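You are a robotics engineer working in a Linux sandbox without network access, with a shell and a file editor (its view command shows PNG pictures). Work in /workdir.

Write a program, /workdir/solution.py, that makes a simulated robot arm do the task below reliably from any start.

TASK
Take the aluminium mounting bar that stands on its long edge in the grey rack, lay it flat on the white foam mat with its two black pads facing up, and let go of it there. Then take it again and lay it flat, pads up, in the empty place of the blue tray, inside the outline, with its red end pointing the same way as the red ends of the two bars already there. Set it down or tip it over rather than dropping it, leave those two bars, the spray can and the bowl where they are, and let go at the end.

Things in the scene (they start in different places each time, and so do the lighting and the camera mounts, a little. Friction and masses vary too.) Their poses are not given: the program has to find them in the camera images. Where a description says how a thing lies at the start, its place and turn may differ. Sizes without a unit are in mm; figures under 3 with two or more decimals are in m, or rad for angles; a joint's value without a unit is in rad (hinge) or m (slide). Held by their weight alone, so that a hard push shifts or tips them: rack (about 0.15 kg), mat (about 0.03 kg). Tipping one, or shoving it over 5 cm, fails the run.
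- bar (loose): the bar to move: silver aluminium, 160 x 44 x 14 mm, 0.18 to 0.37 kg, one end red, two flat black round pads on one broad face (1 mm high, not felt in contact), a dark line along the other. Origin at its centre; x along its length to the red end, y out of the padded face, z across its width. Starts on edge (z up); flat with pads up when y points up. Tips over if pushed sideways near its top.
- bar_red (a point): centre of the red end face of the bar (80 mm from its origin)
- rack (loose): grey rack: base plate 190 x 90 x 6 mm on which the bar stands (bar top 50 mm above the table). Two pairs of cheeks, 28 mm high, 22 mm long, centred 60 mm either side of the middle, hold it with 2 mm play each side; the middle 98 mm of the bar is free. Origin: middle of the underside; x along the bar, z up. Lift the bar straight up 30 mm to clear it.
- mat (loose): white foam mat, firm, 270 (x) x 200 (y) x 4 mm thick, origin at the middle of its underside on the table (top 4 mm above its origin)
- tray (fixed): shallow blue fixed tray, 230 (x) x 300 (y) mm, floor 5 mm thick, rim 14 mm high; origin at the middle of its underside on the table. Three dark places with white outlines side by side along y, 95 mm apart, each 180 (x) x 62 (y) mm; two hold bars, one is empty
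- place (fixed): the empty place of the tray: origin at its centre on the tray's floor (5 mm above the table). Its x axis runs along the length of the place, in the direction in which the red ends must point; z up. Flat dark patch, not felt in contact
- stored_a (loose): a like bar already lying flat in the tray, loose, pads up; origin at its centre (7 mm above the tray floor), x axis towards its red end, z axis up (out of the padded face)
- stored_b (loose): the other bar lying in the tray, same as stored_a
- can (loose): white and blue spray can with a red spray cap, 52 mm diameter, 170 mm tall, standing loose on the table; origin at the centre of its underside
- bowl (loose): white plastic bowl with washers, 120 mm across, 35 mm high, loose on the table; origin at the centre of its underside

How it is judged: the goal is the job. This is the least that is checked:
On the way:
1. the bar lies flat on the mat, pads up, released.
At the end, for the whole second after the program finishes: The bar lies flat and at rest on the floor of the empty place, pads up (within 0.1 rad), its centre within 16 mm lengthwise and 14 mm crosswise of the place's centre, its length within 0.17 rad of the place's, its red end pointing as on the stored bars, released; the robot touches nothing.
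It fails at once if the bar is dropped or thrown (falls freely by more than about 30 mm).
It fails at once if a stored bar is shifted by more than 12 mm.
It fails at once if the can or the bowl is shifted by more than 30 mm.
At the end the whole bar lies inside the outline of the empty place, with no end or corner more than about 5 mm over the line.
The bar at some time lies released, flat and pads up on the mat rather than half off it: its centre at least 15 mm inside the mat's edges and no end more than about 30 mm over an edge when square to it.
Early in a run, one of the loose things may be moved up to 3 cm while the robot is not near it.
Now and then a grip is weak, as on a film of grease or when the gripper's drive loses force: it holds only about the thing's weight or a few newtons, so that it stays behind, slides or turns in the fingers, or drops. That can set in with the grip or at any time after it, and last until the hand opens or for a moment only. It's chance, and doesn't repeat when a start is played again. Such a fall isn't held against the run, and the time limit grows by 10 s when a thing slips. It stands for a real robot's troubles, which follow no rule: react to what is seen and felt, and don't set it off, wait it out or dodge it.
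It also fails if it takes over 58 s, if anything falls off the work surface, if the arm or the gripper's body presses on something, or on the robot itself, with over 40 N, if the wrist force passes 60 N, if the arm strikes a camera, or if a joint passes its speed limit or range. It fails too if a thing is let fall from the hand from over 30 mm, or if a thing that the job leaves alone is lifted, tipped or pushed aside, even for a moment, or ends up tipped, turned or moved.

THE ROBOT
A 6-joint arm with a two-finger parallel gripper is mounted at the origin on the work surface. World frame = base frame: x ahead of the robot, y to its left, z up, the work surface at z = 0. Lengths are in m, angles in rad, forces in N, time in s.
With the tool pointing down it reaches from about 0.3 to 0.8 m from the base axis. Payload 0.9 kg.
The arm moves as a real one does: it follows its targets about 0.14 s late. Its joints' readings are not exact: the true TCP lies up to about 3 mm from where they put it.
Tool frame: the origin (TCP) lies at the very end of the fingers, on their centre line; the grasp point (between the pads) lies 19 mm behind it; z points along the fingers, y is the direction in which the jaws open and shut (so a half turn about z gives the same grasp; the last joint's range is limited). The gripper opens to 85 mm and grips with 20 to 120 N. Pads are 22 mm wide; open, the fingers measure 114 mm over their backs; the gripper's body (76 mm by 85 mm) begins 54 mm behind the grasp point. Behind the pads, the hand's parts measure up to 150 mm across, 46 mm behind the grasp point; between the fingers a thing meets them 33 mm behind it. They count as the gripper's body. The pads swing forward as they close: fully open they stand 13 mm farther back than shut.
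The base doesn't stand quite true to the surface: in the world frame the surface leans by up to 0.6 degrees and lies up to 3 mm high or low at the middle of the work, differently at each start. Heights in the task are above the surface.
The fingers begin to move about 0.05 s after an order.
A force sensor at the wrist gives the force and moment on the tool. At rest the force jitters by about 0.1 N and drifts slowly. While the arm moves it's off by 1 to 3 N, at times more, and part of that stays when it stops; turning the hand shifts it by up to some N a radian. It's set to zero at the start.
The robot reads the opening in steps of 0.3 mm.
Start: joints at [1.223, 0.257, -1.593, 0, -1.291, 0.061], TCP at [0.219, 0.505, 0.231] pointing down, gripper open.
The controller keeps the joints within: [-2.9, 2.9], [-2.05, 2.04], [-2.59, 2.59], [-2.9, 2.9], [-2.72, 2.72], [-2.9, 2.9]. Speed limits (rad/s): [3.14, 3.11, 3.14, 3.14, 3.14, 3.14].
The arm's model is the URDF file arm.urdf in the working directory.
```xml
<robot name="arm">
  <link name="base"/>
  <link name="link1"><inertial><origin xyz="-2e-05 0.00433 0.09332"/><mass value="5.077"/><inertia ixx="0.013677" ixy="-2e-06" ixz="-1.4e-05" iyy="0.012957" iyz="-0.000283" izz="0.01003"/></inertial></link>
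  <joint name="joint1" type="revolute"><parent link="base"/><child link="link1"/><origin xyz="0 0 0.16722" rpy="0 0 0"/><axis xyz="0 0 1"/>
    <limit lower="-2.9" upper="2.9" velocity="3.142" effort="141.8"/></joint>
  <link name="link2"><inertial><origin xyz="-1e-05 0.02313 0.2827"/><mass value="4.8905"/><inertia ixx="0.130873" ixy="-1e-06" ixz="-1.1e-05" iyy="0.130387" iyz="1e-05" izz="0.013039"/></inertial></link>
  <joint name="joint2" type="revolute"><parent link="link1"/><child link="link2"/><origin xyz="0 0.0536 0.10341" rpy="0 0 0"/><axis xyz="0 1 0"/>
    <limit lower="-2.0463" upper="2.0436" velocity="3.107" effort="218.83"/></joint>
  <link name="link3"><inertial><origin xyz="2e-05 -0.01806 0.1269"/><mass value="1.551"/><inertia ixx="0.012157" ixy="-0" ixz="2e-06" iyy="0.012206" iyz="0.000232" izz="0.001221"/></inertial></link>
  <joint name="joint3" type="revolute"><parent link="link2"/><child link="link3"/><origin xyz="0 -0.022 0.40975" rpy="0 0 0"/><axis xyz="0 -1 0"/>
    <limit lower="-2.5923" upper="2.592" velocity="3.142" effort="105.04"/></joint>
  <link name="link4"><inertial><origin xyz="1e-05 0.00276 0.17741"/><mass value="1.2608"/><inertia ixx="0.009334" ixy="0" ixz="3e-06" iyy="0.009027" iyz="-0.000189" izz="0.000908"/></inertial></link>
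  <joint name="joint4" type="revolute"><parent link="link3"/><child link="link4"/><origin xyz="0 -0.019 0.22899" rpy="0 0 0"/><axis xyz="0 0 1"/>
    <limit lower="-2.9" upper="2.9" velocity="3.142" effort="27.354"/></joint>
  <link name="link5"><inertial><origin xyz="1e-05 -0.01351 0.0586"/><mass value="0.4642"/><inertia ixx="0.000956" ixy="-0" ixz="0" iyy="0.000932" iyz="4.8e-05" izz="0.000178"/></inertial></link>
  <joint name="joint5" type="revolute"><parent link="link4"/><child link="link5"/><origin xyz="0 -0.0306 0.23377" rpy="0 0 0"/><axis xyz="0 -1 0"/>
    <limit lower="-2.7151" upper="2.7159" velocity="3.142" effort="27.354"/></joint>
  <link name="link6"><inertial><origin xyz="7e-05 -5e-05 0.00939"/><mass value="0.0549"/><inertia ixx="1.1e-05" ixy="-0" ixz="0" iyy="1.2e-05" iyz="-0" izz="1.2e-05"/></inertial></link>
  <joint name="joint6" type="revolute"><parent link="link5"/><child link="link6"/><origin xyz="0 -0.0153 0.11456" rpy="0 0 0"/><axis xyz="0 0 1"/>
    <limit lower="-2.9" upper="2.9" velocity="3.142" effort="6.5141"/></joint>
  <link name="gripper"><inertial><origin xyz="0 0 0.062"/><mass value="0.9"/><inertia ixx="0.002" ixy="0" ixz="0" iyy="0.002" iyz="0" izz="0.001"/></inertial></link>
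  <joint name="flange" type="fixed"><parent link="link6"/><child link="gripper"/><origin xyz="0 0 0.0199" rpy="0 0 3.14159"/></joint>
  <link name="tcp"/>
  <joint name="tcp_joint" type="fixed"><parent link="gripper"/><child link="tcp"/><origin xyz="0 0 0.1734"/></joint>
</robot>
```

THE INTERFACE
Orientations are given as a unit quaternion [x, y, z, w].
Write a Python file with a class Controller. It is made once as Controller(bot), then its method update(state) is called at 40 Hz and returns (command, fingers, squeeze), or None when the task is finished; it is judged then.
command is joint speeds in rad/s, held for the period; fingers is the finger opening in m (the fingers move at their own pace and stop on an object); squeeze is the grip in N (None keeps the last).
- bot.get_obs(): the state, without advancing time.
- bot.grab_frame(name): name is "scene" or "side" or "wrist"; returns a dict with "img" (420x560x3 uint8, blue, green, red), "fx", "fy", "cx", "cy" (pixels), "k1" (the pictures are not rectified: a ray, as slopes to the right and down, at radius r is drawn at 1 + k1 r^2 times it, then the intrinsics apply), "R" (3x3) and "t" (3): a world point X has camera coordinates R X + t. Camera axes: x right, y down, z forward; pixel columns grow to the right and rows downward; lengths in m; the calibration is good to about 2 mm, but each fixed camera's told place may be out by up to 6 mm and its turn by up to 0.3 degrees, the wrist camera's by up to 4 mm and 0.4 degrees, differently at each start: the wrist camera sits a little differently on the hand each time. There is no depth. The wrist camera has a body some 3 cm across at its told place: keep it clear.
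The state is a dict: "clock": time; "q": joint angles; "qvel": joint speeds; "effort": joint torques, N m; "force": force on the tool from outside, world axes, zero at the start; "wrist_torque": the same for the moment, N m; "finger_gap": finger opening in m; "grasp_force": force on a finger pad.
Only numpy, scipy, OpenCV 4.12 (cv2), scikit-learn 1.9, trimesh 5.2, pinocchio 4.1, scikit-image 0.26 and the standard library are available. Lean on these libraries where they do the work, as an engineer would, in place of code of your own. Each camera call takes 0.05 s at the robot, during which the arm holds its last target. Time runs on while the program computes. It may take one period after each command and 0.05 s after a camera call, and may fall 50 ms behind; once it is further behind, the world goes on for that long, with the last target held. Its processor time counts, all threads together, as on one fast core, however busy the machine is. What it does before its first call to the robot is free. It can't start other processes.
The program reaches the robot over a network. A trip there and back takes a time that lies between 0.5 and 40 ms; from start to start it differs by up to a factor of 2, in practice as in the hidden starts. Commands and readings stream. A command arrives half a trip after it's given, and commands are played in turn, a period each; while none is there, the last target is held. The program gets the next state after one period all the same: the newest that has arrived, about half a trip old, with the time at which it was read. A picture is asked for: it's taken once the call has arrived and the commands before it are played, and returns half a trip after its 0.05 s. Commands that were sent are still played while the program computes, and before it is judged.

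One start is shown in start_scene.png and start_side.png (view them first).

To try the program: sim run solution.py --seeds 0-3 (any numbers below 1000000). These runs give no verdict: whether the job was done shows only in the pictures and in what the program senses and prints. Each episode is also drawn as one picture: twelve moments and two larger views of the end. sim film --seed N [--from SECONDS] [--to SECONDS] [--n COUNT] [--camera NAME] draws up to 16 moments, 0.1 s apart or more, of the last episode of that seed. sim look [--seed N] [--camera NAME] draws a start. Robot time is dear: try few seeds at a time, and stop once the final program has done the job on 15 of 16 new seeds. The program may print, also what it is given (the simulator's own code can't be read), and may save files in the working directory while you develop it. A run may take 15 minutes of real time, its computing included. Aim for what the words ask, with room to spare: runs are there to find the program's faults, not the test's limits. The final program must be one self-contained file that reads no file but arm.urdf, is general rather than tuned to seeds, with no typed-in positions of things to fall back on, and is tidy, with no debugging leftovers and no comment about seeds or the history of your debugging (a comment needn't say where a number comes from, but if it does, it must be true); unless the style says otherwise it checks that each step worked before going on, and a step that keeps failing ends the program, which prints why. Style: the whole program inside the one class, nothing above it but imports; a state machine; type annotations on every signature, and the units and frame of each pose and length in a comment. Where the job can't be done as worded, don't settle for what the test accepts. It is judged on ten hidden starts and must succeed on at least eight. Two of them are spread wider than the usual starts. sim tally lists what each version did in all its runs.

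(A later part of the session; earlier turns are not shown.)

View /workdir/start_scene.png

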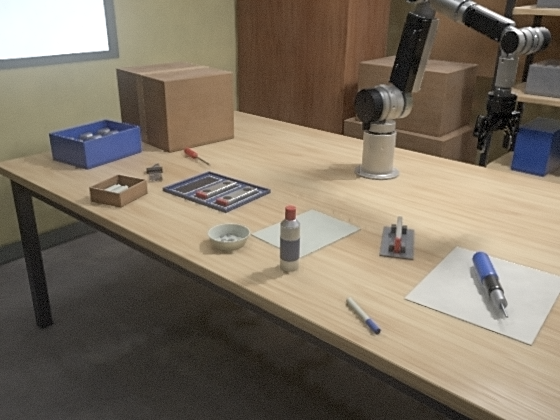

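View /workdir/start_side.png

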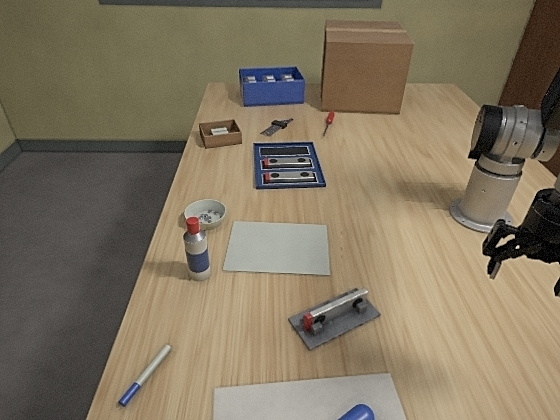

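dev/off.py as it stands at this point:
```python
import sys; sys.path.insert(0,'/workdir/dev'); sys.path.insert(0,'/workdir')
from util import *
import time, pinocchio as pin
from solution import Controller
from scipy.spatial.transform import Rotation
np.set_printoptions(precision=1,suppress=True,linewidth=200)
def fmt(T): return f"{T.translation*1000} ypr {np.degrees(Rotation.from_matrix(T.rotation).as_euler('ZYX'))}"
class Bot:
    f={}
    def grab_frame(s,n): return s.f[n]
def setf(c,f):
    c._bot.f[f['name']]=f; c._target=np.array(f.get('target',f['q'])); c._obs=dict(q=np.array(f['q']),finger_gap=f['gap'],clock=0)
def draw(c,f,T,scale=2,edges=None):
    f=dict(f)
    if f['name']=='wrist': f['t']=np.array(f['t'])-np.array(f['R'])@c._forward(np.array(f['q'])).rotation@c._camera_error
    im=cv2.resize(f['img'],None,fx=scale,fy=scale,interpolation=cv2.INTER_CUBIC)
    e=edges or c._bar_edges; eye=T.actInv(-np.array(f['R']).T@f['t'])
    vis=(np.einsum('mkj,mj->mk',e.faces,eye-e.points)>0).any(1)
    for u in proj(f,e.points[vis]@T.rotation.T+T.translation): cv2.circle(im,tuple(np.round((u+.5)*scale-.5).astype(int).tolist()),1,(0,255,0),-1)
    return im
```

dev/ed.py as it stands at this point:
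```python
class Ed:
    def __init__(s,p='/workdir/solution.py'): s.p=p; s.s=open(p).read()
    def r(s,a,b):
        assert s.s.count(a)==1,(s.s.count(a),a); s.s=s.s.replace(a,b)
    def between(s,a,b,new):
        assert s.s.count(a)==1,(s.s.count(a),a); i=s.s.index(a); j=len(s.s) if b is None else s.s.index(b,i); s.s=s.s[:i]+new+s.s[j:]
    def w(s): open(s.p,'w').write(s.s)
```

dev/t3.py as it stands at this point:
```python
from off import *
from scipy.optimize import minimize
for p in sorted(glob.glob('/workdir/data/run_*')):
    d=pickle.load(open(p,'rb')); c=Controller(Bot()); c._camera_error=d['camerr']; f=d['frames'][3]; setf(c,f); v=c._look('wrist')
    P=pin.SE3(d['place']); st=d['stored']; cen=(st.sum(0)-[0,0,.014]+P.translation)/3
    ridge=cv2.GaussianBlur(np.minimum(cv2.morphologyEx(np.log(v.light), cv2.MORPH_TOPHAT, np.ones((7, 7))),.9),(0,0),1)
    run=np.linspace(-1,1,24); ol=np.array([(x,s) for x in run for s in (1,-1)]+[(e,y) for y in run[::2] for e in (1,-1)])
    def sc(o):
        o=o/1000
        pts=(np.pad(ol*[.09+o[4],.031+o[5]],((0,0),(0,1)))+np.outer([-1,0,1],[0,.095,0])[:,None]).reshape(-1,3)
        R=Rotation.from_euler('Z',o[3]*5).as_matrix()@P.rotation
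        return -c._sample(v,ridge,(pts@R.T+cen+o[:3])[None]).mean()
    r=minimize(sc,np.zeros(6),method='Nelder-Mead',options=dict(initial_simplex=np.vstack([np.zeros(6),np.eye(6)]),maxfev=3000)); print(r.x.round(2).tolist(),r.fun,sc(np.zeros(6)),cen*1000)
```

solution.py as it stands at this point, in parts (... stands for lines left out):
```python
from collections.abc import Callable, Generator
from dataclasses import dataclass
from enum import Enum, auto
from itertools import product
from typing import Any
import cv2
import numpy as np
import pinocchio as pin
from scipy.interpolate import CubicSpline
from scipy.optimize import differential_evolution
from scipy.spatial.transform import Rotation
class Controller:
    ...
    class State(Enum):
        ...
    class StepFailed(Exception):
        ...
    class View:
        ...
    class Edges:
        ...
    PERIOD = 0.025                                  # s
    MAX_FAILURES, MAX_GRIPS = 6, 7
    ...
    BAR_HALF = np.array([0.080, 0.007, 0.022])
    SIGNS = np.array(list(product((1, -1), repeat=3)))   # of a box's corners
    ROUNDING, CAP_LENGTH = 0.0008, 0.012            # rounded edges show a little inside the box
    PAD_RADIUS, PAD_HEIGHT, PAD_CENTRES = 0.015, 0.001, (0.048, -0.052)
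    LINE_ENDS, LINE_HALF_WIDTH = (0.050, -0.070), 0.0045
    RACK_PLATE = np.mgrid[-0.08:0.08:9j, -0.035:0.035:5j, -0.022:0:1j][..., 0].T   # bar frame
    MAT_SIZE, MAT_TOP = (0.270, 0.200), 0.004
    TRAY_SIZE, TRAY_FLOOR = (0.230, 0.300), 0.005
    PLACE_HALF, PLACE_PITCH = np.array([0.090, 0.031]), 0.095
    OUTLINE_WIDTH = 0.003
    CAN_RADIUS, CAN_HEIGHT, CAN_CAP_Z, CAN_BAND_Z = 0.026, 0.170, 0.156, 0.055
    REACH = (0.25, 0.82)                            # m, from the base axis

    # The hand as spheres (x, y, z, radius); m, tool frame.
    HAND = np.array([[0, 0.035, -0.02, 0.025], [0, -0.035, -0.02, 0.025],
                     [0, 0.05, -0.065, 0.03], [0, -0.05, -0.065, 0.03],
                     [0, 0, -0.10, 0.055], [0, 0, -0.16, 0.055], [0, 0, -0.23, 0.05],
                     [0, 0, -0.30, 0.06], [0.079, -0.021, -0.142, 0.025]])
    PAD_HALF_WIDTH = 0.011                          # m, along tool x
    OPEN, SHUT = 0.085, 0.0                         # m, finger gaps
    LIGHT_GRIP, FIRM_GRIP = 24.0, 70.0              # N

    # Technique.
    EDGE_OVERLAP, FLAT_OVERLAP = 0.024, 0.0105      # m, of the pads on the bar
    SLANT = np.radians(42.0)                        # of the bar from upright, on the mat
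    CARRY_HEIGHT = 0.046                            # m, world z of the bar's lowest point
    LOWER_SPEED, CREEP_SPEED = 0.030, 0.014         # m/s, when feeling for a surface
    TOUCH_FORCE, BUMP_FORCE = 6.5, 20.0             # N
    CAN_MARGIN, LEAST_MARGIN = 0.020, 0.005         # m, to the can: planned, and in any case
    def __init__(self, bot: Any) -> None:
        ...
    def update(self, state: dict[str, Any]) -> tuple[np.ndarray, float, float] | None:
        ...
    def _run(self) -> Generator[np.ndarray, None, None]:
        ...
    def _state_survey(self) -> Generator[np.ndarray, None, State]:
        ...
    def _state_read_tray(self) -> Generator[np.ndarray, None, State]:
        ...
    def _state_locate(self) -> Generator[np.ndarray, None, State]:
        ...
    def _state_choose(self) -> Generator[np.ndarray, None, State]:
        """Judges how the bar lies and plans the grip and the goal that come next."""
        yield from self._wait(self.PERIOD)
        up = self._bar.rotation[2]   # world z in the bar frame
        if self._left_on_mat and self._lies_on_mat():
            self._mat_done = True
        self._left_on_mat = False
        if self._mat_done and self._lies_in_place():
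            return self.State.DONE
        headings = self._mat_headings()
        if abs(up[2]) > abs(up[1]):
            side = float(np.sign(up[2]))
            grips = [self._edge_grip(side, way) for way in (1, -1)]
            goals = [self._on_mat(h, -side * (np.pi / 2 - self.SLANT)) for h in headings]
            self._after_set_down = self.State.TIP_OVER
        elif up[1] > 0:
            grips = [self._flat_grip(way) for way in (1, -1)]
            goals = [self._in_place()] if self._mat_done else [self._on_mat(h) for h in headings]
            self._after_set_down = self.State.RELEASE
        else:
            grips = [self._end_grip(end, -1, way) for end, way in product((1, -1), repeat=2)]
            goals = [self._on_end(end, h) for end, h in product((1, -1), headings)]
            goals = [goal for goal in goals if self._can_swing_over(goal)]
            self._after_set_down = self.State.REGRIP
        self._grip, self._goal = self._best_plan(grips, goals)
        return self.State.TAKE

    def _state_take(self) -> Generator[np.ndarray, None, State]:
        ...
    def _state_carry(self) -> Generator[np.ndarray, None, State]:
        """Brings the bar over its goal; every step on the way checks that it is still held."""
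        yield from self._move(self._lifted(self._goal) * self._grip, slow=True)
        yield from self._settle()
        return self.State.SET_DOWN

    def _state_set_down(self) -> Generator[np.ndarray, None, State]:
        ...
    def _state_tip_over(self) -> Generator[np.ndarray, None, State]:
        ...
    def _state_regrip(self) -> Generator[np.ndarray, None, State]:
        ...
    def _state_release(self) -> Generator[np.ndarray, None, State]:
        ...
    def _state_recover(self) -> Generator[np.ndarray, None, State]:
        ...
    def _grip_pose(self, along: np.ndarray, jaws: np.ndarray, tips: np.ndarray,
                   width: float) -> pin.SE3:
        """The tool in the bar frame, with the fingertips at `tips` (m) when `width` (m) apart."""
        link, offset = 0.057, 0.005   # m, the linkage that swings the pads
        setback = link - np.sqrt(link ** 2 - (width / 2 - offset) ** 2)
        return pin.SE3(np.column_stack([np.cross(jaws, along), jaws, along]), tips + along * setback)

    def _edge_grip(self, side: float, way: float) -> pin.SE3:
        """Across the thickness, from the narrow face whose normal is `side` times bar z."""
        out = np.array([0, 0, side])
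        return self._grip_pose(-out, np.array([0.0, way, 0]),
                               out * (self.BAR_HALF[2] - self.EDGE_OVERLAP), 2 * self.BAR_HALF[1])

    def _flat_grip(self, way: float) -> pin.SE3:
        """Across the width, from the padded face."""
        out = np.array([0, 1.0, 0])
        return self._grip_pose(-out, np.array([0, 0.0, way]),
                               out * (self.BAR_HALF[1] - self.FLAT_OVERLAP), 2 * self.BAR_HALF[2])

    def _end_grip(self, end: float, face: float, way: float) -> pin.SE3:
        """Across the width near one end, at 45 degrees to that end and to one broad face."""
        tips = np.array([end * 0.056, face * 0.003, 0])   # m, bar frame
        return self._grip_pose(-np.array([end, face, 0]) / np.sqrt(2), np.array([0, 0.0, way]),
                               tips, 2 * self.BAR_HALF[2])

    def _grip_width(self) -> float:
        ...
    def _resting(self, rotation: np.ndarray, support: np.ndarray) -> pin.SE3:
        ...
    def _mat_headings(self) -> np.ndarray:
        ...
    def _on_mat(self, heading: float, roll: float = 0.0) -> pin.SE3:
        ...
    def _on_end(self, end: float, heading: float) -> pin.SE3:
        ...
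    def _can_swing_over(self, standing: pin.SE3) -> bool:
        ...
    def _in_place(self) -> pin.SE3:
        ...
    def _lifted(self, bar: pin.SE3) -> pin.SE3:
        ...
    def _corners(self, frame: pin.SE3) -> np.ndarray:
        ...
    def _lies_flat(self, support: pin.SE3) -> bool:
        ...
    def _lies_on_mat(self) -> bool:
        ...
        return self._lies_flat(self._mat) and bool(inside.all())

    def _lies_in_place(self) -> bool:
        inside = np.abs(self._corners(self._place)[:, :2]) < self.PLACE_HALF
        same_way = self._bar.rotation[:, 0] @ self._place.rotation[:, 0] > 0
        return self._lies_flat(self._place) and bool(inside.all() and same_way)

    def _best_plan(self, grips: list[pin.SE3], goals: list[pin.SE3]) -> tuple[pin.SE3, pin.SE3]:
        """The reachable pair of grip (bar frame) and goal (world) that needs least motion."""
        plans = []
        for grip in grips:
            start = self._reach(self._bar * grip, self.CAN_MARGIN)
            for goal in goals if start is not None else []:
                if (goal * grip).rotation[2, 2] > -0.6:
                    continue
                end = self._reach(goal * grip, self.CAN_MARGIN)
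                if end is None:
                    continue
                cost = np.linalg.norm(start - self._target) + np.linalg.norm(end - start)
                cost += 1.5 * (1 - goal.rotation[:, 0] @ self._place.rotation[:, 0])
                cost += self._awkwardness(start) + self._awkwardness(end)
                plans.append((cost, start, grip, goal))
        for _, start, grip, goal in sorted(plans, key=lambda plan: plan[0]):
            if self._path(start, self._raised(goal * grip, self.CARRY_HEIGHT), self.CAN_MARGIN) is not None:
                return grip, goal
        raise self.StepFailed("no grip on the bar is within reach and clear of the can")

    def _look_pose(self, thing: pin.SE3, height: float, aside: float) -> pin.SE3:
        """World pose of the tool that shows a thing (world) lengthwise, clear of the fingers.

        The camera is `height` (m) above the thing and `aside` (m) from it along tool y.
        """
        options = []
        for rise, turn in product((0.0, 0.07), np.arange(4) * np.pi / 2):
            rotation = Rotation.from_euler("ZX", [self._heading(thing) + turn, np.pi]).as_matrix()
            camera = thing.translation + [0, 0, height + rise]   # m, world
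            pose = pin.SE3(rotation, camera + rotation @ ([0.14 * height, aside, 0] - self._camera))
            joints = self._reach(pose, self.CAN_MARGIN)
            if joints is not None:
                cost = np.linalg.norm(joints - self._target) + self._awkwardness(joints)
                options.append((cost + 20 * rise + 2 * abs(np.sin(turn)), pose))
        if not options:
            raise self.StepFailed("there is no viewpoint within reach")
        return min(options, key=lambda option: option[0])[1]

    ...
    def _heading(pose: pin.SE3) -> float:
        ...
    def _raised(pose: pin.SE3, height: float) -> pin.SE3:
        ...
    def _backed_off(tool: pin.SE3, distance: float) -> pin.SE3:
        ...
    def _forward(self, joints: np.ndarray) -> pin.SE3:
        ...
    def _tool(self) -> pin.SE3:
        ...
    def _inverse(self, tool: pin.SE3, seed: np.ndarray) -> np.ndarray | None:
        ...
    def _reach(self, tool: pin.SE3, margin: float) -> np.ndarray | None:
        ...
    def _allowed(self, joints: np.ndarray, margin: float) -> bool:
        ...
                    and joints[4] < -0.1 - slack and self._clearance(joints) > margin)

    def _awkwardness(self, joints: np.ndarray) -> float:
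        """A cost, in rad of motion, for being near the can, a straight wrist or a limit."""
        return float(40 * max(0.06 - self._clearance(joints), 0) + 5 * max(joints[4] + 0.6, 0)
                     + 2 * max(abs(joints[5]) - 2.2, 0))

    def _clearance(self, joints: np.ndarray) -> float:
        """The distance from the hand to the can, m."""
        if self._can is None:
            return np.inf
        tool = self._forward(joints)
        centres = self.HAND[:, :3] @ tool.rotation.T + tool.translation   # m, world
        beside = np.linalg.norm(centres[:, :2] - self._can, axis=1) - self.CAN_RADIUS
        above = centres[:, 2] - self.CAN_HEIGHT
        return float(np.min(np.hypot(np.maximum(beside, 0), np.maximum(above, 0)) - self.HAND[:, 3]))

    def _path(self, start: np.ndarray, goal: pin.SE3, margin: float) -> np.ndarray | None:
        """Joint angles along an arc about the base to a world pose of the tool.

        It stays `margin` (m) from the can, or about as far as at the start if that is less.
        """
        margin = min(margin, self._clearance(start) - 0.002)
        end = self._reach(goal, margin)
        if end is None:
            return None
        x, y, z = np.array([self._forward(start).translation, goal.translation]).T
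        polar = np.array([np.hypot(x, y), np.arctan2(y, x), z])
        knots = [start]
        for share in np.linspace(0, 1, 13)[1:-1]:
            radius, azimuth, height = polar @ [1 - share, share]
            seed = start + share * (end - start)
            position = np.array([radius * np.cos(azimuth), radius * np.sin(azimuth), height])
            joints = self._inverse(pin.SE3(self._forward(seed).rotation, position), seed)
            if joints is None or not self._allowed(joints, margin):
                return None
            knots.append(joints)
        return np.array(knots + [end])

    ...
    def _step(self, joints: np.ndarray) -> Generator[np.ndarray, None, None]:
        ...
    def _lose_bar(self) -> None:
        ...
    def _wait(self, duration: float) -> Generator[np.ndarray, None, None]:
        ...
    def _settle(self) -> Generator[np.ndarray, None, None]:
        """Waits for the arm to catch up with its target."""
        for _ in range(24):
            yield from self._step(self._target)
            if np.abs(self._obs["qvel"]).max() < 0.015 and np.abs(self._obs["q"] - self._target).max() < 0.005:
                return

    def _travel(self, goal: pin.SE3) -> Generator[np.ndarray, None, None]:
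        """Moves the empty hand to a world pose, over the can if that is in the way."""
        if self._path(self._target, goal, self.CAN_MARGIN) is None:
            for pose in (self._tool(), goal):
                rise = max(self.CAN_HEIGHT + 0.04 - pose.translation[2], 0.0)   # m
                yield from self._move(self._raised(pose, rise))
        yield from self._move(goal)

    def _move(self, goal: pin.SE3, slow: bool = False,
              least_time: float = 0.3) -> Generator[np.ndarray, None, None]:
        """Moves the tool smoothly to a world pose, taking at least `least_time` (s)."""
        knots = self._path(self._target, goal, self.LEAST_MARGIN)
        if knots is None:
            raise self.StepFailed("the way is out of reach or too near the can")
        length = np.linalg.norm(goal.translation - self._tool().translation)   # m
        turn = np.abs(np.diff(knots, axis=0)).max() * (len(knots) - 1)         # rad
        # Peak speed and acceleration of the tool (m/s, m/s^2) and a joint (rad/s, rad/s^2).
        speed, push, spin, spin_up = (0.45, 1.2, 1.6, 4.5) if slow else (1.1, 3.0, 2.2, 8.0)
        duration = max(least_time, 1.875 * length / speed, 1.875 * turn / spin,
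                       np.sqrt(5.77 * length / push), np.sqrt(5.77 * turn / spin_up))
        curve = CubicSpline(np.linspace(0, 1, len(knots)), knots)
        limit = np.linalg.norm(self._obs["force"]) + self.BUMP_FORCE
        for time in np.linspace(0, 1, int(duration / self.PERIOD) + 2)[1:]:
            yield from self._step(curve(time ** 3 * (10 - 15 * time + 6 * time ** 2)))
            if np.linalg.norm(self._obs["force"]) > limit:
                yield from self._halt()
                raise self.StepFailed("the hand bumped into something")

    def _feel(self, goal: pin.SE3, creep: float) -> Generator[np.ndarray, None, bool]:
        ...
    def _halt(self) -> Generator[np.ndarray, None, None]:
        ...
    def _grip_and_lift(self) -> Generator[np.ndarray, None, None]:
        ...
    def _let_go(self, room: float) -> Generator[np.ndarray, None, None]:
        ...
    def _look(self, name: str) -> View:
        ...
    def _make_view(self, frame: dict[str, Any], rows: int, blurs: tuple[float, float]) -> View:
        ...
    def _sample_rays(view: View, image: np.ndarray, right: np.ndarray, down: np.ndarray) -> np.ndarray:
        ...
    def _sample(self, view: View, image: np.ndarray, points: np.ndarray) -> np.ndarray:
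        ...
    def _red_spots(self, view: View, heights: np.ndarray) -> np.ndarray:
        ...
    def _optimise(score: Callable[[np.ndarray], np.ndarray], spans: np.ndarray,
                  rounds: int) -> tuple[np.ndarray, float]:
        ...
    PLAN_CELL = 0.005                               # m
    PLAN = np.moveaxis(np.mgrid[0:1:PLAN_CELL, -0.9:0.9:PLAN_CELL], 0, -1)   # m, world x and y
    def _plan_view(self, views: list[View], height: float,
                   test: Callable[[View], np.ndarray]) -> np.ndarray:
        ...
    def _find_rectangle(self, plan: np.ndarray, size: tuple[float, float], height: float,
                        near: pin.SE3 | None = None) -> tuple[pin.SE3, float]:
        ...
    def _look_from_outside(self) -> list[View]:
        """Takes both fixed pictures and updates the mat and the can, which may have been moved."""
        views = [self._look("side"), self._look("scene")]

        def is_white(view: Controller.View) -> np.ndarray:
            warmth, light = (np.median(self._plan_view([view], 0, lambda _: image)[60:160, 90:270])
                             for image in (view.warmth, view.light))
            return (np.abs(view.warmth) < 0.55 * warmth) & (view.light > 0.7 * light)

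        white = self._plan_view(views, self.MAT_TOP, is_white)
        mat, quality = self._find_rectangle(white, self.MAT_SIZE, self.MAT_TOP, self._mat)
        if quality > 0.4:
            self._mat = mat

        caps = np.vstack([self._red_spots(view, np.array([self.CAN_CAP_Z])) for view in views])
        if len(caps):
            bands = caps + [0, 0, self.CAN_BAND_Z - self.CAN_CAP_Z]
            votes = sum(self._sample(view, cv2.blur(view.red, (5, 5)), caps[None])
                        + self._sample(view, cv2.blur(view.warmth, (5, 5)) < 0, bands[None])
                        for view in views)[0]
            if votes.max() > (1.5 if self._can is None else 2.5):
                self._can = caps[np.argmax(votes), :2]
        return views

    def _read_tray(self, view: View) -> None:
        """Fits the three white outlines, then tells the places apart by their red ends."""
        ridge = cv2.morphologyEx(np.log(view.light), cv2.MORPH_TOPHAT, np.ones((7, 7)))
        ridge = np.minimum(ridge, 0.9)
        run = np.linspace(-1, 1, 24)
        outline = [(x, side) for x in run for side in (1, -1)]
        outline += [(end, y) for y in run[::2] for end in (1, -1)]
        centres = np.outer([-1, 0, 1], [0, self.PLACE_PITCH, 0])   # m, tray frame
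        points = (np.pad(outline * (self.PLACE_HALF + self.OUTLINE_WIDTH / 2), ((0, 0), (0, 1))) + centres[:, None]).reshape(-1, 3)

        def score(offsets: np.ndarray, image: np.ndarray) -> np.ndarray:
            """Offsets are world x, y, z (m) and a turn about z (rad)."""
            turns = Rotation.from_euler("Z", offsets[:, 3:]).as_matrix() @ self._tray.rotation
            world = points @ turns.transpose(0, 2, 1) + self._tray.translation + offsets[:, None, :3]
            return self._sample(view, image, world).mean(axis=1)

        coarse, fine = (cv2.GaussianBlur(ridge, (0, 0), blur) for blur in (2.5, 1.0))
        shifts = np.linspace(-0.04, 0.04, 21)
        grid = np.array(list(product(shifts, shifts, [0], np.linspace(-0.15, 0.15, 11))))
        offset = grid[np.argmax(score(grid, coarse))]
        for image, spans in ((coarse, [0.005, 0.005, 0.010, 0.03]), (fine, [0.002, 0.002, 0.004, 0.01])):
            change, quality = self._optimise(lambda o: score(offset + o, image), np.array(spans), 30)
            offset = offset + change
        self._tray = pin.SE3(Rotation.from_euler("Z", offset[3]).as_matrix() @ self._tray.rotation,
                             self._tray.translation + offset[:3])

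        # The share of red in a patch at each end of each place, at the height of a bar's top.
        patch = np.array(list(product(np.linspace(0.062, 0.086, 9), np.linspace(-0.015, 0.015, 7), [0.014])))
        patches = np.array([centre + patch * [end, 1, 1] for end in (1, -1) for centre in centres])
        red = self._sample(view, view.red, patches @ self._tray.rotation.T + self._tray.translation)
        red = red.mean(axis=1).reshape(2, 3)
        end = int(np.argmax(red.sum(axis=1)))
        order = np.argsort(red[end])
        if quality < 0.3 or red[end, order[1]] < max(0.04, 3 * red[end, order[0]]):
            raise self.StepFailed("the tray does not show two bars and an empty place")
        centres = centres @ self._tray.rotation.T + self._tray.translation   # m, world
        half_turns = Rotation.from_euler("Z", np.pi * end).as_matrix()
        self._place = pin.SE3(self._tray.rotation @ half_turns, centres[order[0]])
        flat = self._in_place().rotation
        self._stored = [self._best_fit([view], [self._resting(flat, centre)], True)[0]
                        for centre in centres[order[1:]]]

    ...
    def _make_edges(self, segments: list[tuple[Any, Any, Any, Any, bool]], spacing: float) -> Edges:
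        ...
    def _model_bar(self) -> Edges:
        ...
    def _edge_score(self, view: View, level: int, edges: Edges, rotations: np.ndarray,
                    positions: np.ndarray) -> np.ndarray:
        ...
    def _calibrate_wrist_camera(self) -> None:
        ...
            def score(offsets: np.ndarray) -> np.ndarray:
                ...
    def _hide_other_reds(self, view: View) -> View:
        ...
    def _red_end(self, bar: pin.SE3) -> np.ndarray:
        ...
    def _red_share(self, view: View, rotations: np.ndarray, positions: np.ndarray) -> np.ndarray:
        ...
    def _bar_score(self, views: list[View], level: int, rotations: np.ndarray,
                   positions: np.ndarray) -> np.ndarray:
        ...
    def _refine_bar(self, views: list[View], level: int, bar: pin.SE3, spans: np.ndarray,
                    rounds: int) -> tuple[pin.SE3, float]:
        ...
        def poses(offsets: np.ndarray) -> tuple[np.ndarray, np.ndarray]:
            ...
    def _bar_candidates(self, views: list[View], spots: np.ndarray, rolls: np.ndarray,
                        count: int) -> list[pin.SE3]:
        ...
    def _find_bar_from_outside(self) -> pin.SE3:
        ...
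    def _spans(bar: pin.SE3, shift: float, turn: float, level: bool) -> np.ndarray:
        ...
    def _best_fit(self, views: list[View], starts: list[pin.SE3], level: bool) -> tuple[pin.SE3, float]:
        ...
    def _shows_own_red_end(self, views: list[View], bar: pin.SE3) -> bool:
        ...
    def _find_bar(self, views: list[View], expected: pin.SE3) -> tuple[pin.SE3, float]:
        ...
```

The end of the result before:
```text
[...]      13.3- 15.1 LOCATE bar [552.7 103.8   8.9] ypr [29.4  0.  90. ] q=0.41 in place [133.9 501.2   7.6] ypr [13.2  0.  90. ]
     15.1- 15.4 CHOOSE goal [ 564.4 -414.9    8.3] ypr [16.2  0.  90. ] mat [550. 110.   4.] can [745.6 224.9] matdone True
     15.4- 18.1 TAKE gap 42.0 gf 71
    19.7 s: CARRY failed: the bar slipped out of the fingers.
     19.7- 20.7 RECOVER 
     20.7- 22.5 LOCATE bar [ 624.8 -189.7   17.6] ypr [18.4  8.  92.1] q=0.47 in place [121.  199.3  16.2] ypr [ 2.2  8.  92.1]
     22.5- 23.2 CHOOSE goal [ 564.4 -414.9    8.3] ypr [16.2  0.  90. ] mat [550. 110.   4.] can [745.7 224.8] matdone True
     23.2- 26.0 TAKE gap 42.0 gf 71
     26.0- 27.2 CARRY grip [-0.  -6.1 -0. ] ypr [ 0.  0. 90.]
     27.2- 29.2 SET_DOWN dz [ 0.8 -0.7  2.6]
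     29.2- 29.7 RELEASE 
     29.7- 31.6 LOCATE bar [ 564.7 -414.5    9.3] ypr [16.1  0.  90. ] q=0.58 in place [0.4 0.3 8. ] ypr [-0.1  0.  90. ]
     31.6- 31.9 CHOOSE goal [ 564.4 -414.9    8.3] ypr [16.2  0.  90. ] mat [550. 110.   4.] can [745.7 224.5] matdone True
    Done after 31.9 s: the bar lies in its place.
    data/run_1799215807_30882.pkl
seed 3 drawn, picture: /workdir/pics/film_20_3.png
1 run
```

```bash
cd /workdir; cat > dev/t8.py <<'E'
from off import *
ims=[]
for p in ['data/run_1799215772_28490.pkl','data/run_1799215727_26337.pkl']:
    d=pickle.load(open(p,'rb')); c=Controller(Bot()); fr=d['frames']
    for f in fr[1:3]: setf(c,f)
    views=[c._look('side'),c._look('scene')]
    caps=np.vstack([c._red_spots(v,np.array([.156])) for v in views])
    for cap in caps:
        print(cap*1000)
        for v in views:
            P=np.array([[*cap[:2],z] for z in np.arange(0.005,0.18,.01)])[None]
            print('   red',(c._sample(v,v.red,P)[0]*9).round().astype(int),'warm',(c._sample(v,v.warmth,P)[0]*100).round().astype(int))
    ims.append(np.hstack([fr[1]['img'],fr[2]['img']]))
cv2.imwrite('m.png',cv2.resize(np.vstack(ims),None,fx=1.5,fy=1.5))
E
python dev/t8.py
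```

View /workdir/m.png

```text
[ 412.3 -394.7  156. ]
   red [0 0 0 0 0 0 0 0 0 0 0 0 0 9 9 9 9 9] warm [16 16 16 16 16 16 16 16 15 15 14 13 22 28 23 34 33 35]
   red [0 0 0 0 0 0 0 0 0 0 0 0 0 0 0 0 0 0] warm [10 10 10 10 10 10 10 10 10 10 11 11 12 18 26 26 27 27]
[654.1 -64.3 156. ]
   red [0 0 0 0 0 0 0 0 0 4 9 9 8 1 9 9 9 2] warm [17 16 16 17 16 15 26  0  0 17 22 25 14  1 18 18 21  2]
   red [0 0 0 0 0 0 0 0 0 0 0 0 0 0 0 0 0 0] warm [13 13 13 12  9  5  0  0  0  0  5  9 10  9  9  9  9 10]
[654.8   1.6 156. ]
   red [0 0 0 0 0 0 0 0 0 0 0 0 0 1 9 9 9 1] warm [16 17 16 17 17 17 17 17 16 16 12  7 -1 11 26 25 15  1]
   red [0 0 0 0 0 0 0 0 0 0 0 0 0 0 0 0 0 0] warm [13 13 12 12 13 14 13 10  8  0  5 10 10 10 10  9  9 10]
[736.1 178.4 156. ]
   red [0 0 0 0 0 0 0 0 0 0 0 0 0 9 9 9 9 9] warm [11  6  4  5  4  5 10 13 14 13 11  4  7 29 34 42 34 32]
   red [0 0 0 0 0 0 0 0 0 0 0 0 0 5 8 8 0 0] warm [10  8  3  3  3  3  4  7 11 10  7  2  3 20 25 25 10 10]
[ 46.6 364.5 156. ]
   red [0 0 0 0 0 0 0 0 0 0 0 0 0 0 0 9 0 0] warm [18 19 17 18 18 17 18 17 18 16 18 16 16 16 15 40 13 10]
   red [0 0 0 0 0 0 0 0 0 0 0 0 0 0 0 0 0 0] warm [15 15 14 13 13 12 12 13 13 12 14 14 19 22 20 22 21 20]
[460.2 503.  156. ]
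   red [0 0 0 0 0 0 0 0 0 0 0 0 0 4 9 8 9 4] warm [14 15 16 16 16 16 16 17 16 16 16 12  6 17 22 23 24 13]
   red [0 0 0 0 0 0 0 0 0 0 0 0 0 0 0 0 0 0] warm [13 13 13 13 13 13 12 12 12 12 13 13 14 14 14 15 16 14]
[ 661.1 -320.9  156. ]
   red [9 9 1 0 0 0 0 0 0 0 0 0 0 0 0 0 0 0] warm [ 30  35  -2  -7  -1   1  -7 -10 -11   9  17  17  18  17  18  17  17  17]
   red [2 3 0 0 0 0 0 0 0 0 0 0 0 0 8 9 9 3] warm [ 8  8  1  1  0 -4 -2  7 12 12 11 12 11 18 30 35 23 30]
[905.   -9.4 156. ]
   red [0 0 0 0 0 0 0 0 0 0 0 0 0 0 0 0 0 0] warm [18 17 17 17 17 18 18 18 17 14 15 11  7  6  5  5  5  5]
   red [0 0 0 0 0 0 0 0 0 0 0 0 0 0 0 9 1 0] warm [11 12 12 11 12 12 12 13 12 12 12 12  9  1  3 21  7  0]
[752.7 194.6 156. ]
   red [0 0 0 0 0 0 0 0 0 0 0 0 0 0 0 0 0 0] warm [16 15 11 13 10 11 10 10 14 12 14 13 11 10 10  6  6  8]
   red [0 0 0 0 0 0 0 0 0 0 0 0 0 0 6 7 7 0] warm [12 11  8  3  2  3  3  4  7 10 10  7  2  3 22 25 20 10]
[905.6  61.6 156. ]
   red [0 0 0 0 0 0 0 0 0 0 0 0 0 0 0 0 0 0] warm [18 17 17 17 16 17 18 18 15 12 16 13  8  6  6  5  5  6]
   red [0 0 0 0 0 0 0 0 0 0 0 0 0 0 0 7 0 0] warm [ 9 10 10 11 11 11 11 11 11 13 12 12 10  0  2 21  5 -1]
[698.3 542.6 156. ]
   red [0 0 0 0 0 0 0 0 0 0 0 0 0 0 0 0 0 0] warm [ 4  4  5 13 16 17 17 18 18 18 18 17 17 16 16 16 15 16]
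   red [0 0 0 0 0 0 0 0 0 0 0 0 0 0 7 9 9 0] warm [ 3  6 12 14 13 14 15 15 14 15 15 13 12 10 23 28 31 13]
[ 418.6 -354.8  156. ]
   red [0 0 0 0 0 0 0 0 0 0 0 0 0 7 9 9 9 9] warm [ 2 -2 -3  1  2  8  0  3 13 19 17 16 16 40 34 39 38 35]
   red [0 0 0 0 0 0 0 0 0 0 0 0 0 0 0 0 0 0] warm [ 2 -1 -2 -3 -4  5 14 16 17 18 18 19 19 19 17 25 22 24]
[ 547.4 -157.2  156. ]
   red [0 0 0 0 0 0 0 0 0 4 9 9 3 2 9 9 9 5] warm [ 14   8 -10  -8  -4  -3  -3 -12  -8  12  24  26   3   3  21  23  16   6]
   red [0 0 0 0 0 0 0 0 0 0 0 0 0 0 0 0 0 0] warm [12  5 -4  3  7  4 -6 -9 -6 -1 -3 -1 12 18 17 18 18 19]
[547.1 -77.4 156. ]
   red [0 0 0 0 0 0 0 0 0 0 0 0 0 0 8 9 9 2] warm [ 18  17  17  17  16  15   9  -6  -4   1   4   1 -12  -3  17  24  22   3]
   red [0 0 0 0 0 0 0 0 0 0 0 0 0 0 0 0 0 0] warm [ 16  16  17  16  16  11   2  -1   6   3 -10  -9  10  16  18  18  18  18]
[703.8 344.6 156. ]
   red [0 0 0 0 0 0 0 0 0 0 0 0 3 9 9 9 9 9] warm [-2 -5 -5 -5 -6 -5  6 10 10  7  5  3 14 41 45 50 41 39]
   red [0 0 0 0 0 0 0 0 0 0 0 0 0 0 9 9 9 9] warm [  7   7   0 -13 -14 -14 -14 -15  -3   5   5   4   1   4  28  37  40  34]
[531.4 571.9 156. ]
   red [0 0 0 0 0 0 0 0 0 0 0 0 1 9 9 9 9 9] warm [ 1  1  1  1  1  1  1  1  1  1  0  0  6 33 34 33 34 32]
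   red [0 0 0 0 0 0 0 0 0 0 0 0 0 0 0 0 0 0] warm [ 2  2  2  2  2  2  2  3 10 15 16 15 15 16 17 18 18 19]
[ 646.8 -316.8  156. ]
   red [0 0 0 0 0 0 0 0 0 0 0 0 0 0 0 0 0 0] warm [17 17 17 17 17 17 18 19 20 19 15 15 16 15 17 18 17 17]
   red [0 0 0 0 0 0 0 0 0 0 0 0 0 0 9 9 9 2] warm [ 16  16  16  15   9  -4  -6 -11   5  15  17  17  16  18  35  39  33  29]
[ 776.3 -118.8  156. ]
   red [0 0 0 0 0 0 0 0 0 0 0 0 0 0 0 0 0 0] warm [17 20 14 16 17 17 17 17 18 19 19 18 18 18 19 17 18 34]
   red [0 0 0 0 0 0 0 0 0 0 0 0 0 0 7 9 7 0] warm [ 2  2  4 10 15 15 15 15 15 16 16 14  8 -6 14 31 13  7]
[776.5 -39.7 156. ]
   red [0 0 0 0 0 0 0 0 0 0 0 0 0 0 0 0 0 0] warm [19 17 18 18 17 17 18 17 13 15 17 18 18 19 18 18 19 21]
   red [0 0 0 0 0 0 0 0 0 0 0 0 0 0 4 9 8 0] warm [16 15 14 15 16 15 15 16 16 16 15 15 10 -4  7 31 14 -1]
[688.  343.3 156. ]
   red [0 0 0 0 0 0 0 0 0 0 0 0 0 0 0 0 2 0] warm [ 7 -2 -5 -4 -3 -3  2  8 10 10  8  8  8 12  8  5  6  5]
   red [0 0 0 0 0 0 0 0 0 0 0 0 0 6 9 9 9 8] warm [  7   2 -12 -14 -14 -15 -15  -7   4   5   5   3   1  16  36  41  35  28]
[734.  596.4 156. ]
   red [0 0 0 0 0 0 0 0 0 0 0 0 0 0 0 0 0 0] warm [ 0  0 16 16 16 15 16 15 15 16 17 18 17 16 15 16 15 16]
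   red [0 0 0 0 0 0 0 0 0 0 0 0 0 5 9 9 9 8] warm [15 11  3  2  2  2  2  2  2  2  6 11  7 12 30 31 32 27]
```

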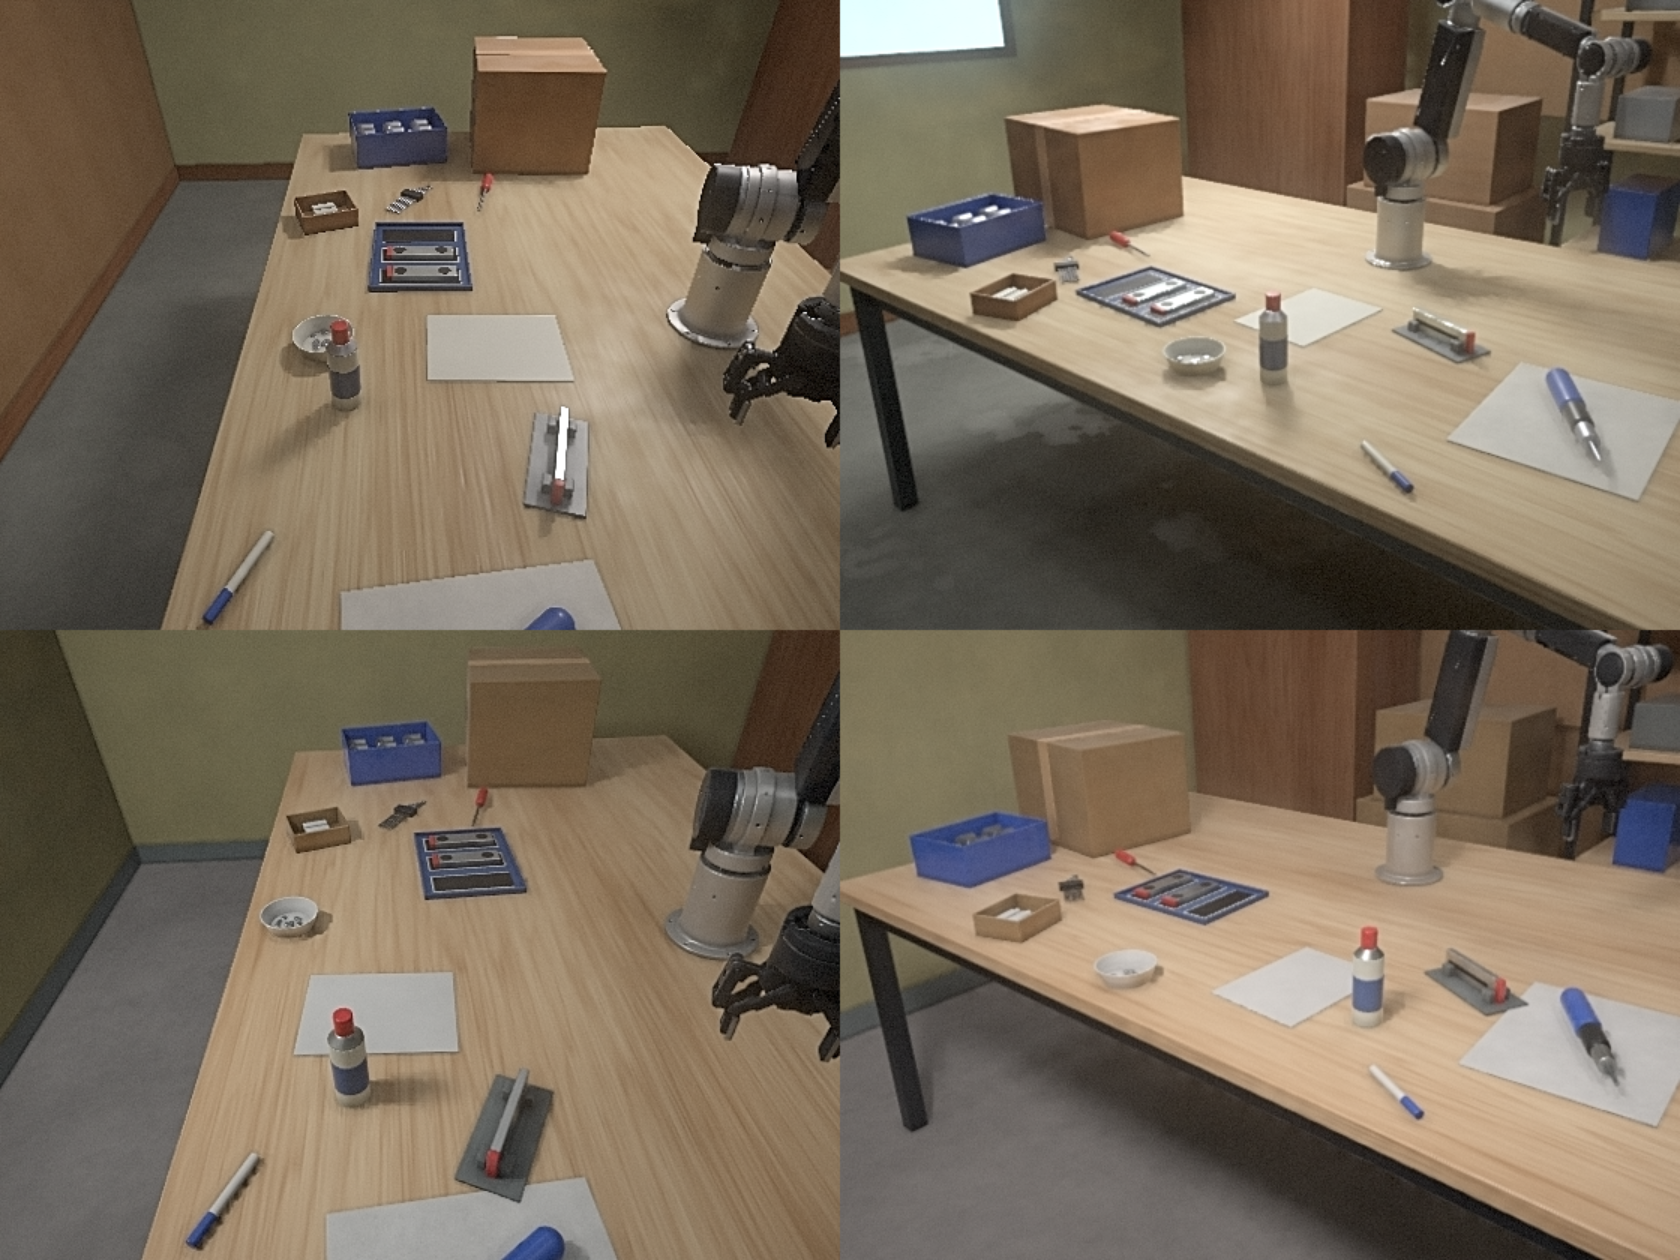

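```bash
cd /workdir; cat > dev/e6.py <<'E'
from ed import *
e=Ed()
e.between("\n        caps = np.vstack(","    def _read_tray",'''        self._find_can(views)
        return views

    def _find_can(self, views: list[View]) -> None:
        """Updates the can from its red cap and the dark band between its white parts."""
        caps = np.vstack([self._red_spots(view, np.array([self.CAN_CAP_Z])) for view in views])
        if self._can is not None:
            caps = caps[np.linalg.norm(caps[:, :2] - self._can, axis=1) < 0.06]
        if not len(caps):
            return
        votes = np.zeros(len(caps))
        for view in views:
            votes += self._sample(view, cv2.dilate(view.red, np.ones((7, 7))), caps[None])[0]
            toward = (view.position - caps) * [1, 1, 0]
            front = caps * [1, 1, 0] + self.CAN_RADIUS * toward / np.linalg.norm(toward, axis=1, keepdims=True)
            stripes = front + np.outer(self.CAN_STRIPES_Z, [0, 0, 1])[:, None]   # m, world
            foot, band, shoulder = np.log1p(self._sample(view, cv2.blur(view.light, (3, 3)), stripes))
            votes += np.clip((np.minimum(foot, shoulder) - band) / 0.3, 0, 1)
        best = caps[np.argmax(votes)]
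        if votes.max() > 2:
            self._can = caps[np.linalg.norm(caps - best, axis=1) < 0.035, :2].mean(axis=0)

''')
e.r("CAN_RADIUS, CAN_HEIGHT, CAN_CAP_Z, CAN_BAND_Z = 0.026, 0.170, 0.156, 0.055","CAN_RADIUS, CAN_HEIGHT, CAN_CAP_Z = 0.026, 0.170, 0.156\n    CAN_STRIPES_Z = (0.015, 0.060, 0.105)           # white foot, blue band, white shoulder")
# off-centre grips
e.r("grips = [self._edge_grip(side, way) for way in (1, -1)]","grips = [self._edge_grip(side, way, x) for way, x in product((1, -1), self.GRIP_SHIFTS)]")
e.r("grips = [self._flat_grip(way) for way in (1, -1)]","grips = [self._flat_grip(way, x) for way, x in product((1, -1), self.GRIP_SHIFTS)]")
e.between("    def _edge_grip","    def _end_grip",'''    def _edge_grip(self, side: float, way: float, x: float) -> pin.SE3:
        """Across the thickness at `x` (m), from the narrow face on the given side of bar z."""
        tips = np.array([x, 0, side * (self.BAR_HALF[2] - self.EDGE_OVERLAP)])   # m, bar frame
        return self._grip_pose(np.array([0, 0, -side]), np.array([0.0, way, 0]), tips, 2 * self.BAR_HALF[1])

    def _flat_grip(self, way: float, x: float) -> pin.SE3:
        """Across the width at `x` (m), from the padded face."""
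        tips = np.array([x, self.BAR_HALF[1] - self.FLAT_OVERLAP, 0])   # m, bar frame
        return self._grip_pose(np.array([0, -1.0, 0]), np.array([0, 0.0, way]), tips, 2 * self.BAR_HALF[2])

''')
e.r("    SLANT = ","    GRIP_SHIFTS = (0.0, 0.028, -0.028)              # m, along the bar; off centre if need be\n    SLANT = ")
e.between("    def _best_plan","    def _look_pose",'''    def _best_plan(self, grips: list[pin.SE3], goals: list[pin.SE3]) -> tuple[pin.SE3, pin.SE3]:
        """The reachable pair of grip (bar frame) and goal (world) that is easiest and safest."""
        plans = []
        for grip in grips:
            start = self._reach(self._bar * grip, self.CAN_MARGIN)
            for goal in goals if start is not None else []:
                from_above = (goal * grip).rotation[2, 2] < -0.6
                end = self._reach(goal * grip, self.CAN_MARGIN) if from_above else None
                if end is not None:
                    cost = (np.linalg.norm(start - self._target) + np.linalg.norm(end - start)
                            + self._awkwardness(start) + self._awkwardness(end)
                            + 70 * abs(grip.translation[0])
                            - 1.5 * goal.rotation[:, 0] @ self._place.rotation[:, 0])
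                    plans.append((cost, start, grip, goal))
        if not plans:
            raise self.StepFailed("no grip on the bar is within reach and clear of the can")
        plans.sort(key=lambda plan: plan[0])
        for _, start, grip, goal in plans[:12]:
            if self._path(start, self._raised(goal * grip, self.CARRY_HEIGHT), self.CAN_MARGIN) is not None:
                return grip, goal
        return plans[0][2:]

''')
e.r("""        yield from self._move(self._lifted(self._goal) * self._grip, slow=True)
        yield from self._settle()
""","""        yield from self._travel(self._lifted(self._goal) * self._grip)
        yield from self._settle()
""")
e.between("    def _travel(self","    def _move(self",'''    def _travel(self, goal: pin.SE3) -> Generator[np.ndarray, None, None]:
        """Moves the tool to a world pose, over the can if that is in the way."""
        loaded = self._held_width is not None
        if self._path(self._target, goal, self.CAN_MARGIN) is None:
            for pose in (self._tool(), goal):
                rise = max(self.CAN_HEIGHT + 0.05 - pose.translation[2], 0.0)   # m
                yield from self._move(self._raised(pose, rise), slow=loaded)
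        yield from self._move(goal, slow=loaded)

''')
e.r("    PAD_HALF_WIDTH = 0.011 ","    LOAD = np.array([[x, 0, 0, 0.025] for x in (-0.085, -0.05, 0.05, 0.085)])   # a held bar\n    PAD_HALF_WIDTH = 0.011 ")
e.r('''    def _clearance(self, joints: np.ndarray) -> float:
        """The distance from the hand to the can, m."""''','''    def _clearance(self, joints: np.ndarray, spheres: np.ndarray = HAND) -> float:
        """The distance to the can (m) from spheres (m, tool frame)."""''')
e.r("centres = self.HAND[:, :3] @","centres = spheres[:, :3] @"); e.r("- self.HAND[:, 3]))","- spheres[:, 3]))")
e.r("""        It stays `margin` (m) from the can, or about as far as at the start if that is less.
""","""        The hand, and the room a bar takes in it, stay `margin` (m) from the can, or about
        as far as they are at the ends of the path if that is less.
""")
e.r("""        x, y, z = np.array([self._forward(start)""","""        load_margin = min(margin, *(self._clearance(joints, self.LOAD) - 0.002 for joints in (start, end)))
        x, y, z = np.array([self._forward(start)""")
e.r("            if joints is None or not self._allowed(joints, margin):","            if (joints is None or not self._allowed(joints, margin)\n                    or self._clearance(joints, self.LOAD) < load_margin):")
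e.w()
E
python dev/e6.py; cat > dev/t9.py <<'E'
from off import *
seen=set()
for p in sorted(glob.glob('data/run_*')+glob.glob('data/old/run_*')+glob.glob('data/survey*')):
    d=pickle.load(open(p,'rb')); fr=d['frames'] if isinstance(d,dict) else d[0]
    key=fr[1]['t'][0]
    if key in seen: continue
    seen.add(key); c=Controller(Bot())
    for f in fr[:3]: setf(c,f)
    am=np.argmax
    def spy(v,*a): 
        print('   ',np.sort(v)[::-1][:4]); return am(v,*a)
    views=[c._look('side'),c._look('scene')]
    np.argmax=spy; c._find_can(views); np.argmax=am; print(p,c._can*1000)
E
python dev/t9.py
```

```text
    [4.  2.5 2.  2. ]
data/old/run_1799215261_5994.pkl [732.  268.7]
    [3.8 2.8 1.  1. ]
data/old/run_1799215262_5993.pkl [743.  301.4]
    [4.  4.  2.1 2. ]
data/old/run_1799215393_10982.pkl [763.  264.7]
    [3.8 3.3 2.3 2. ]
data/old/run_1799215552_17307.pkl [720.8 210.3]
    [4.  4.  3.  1.4]
data/old/run_1799215553_17309.pkl [749.7 227.1]
    [4. 4. 2. 1.]
data/old/run_1799215627_22743.pkl [699.2 225. ]
    [4.  4.  2.6 1.1]
data/old/run_1799215639_22742.pkl [695.2 236.3]
    [4. 4. 2. 2.]
data/run_1799215727_26337.pkl [695.9 344. ]
    [4.  2.8 2.  1.2]
data/run_1799215772_28490.pkl [744.4 186.5]
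```

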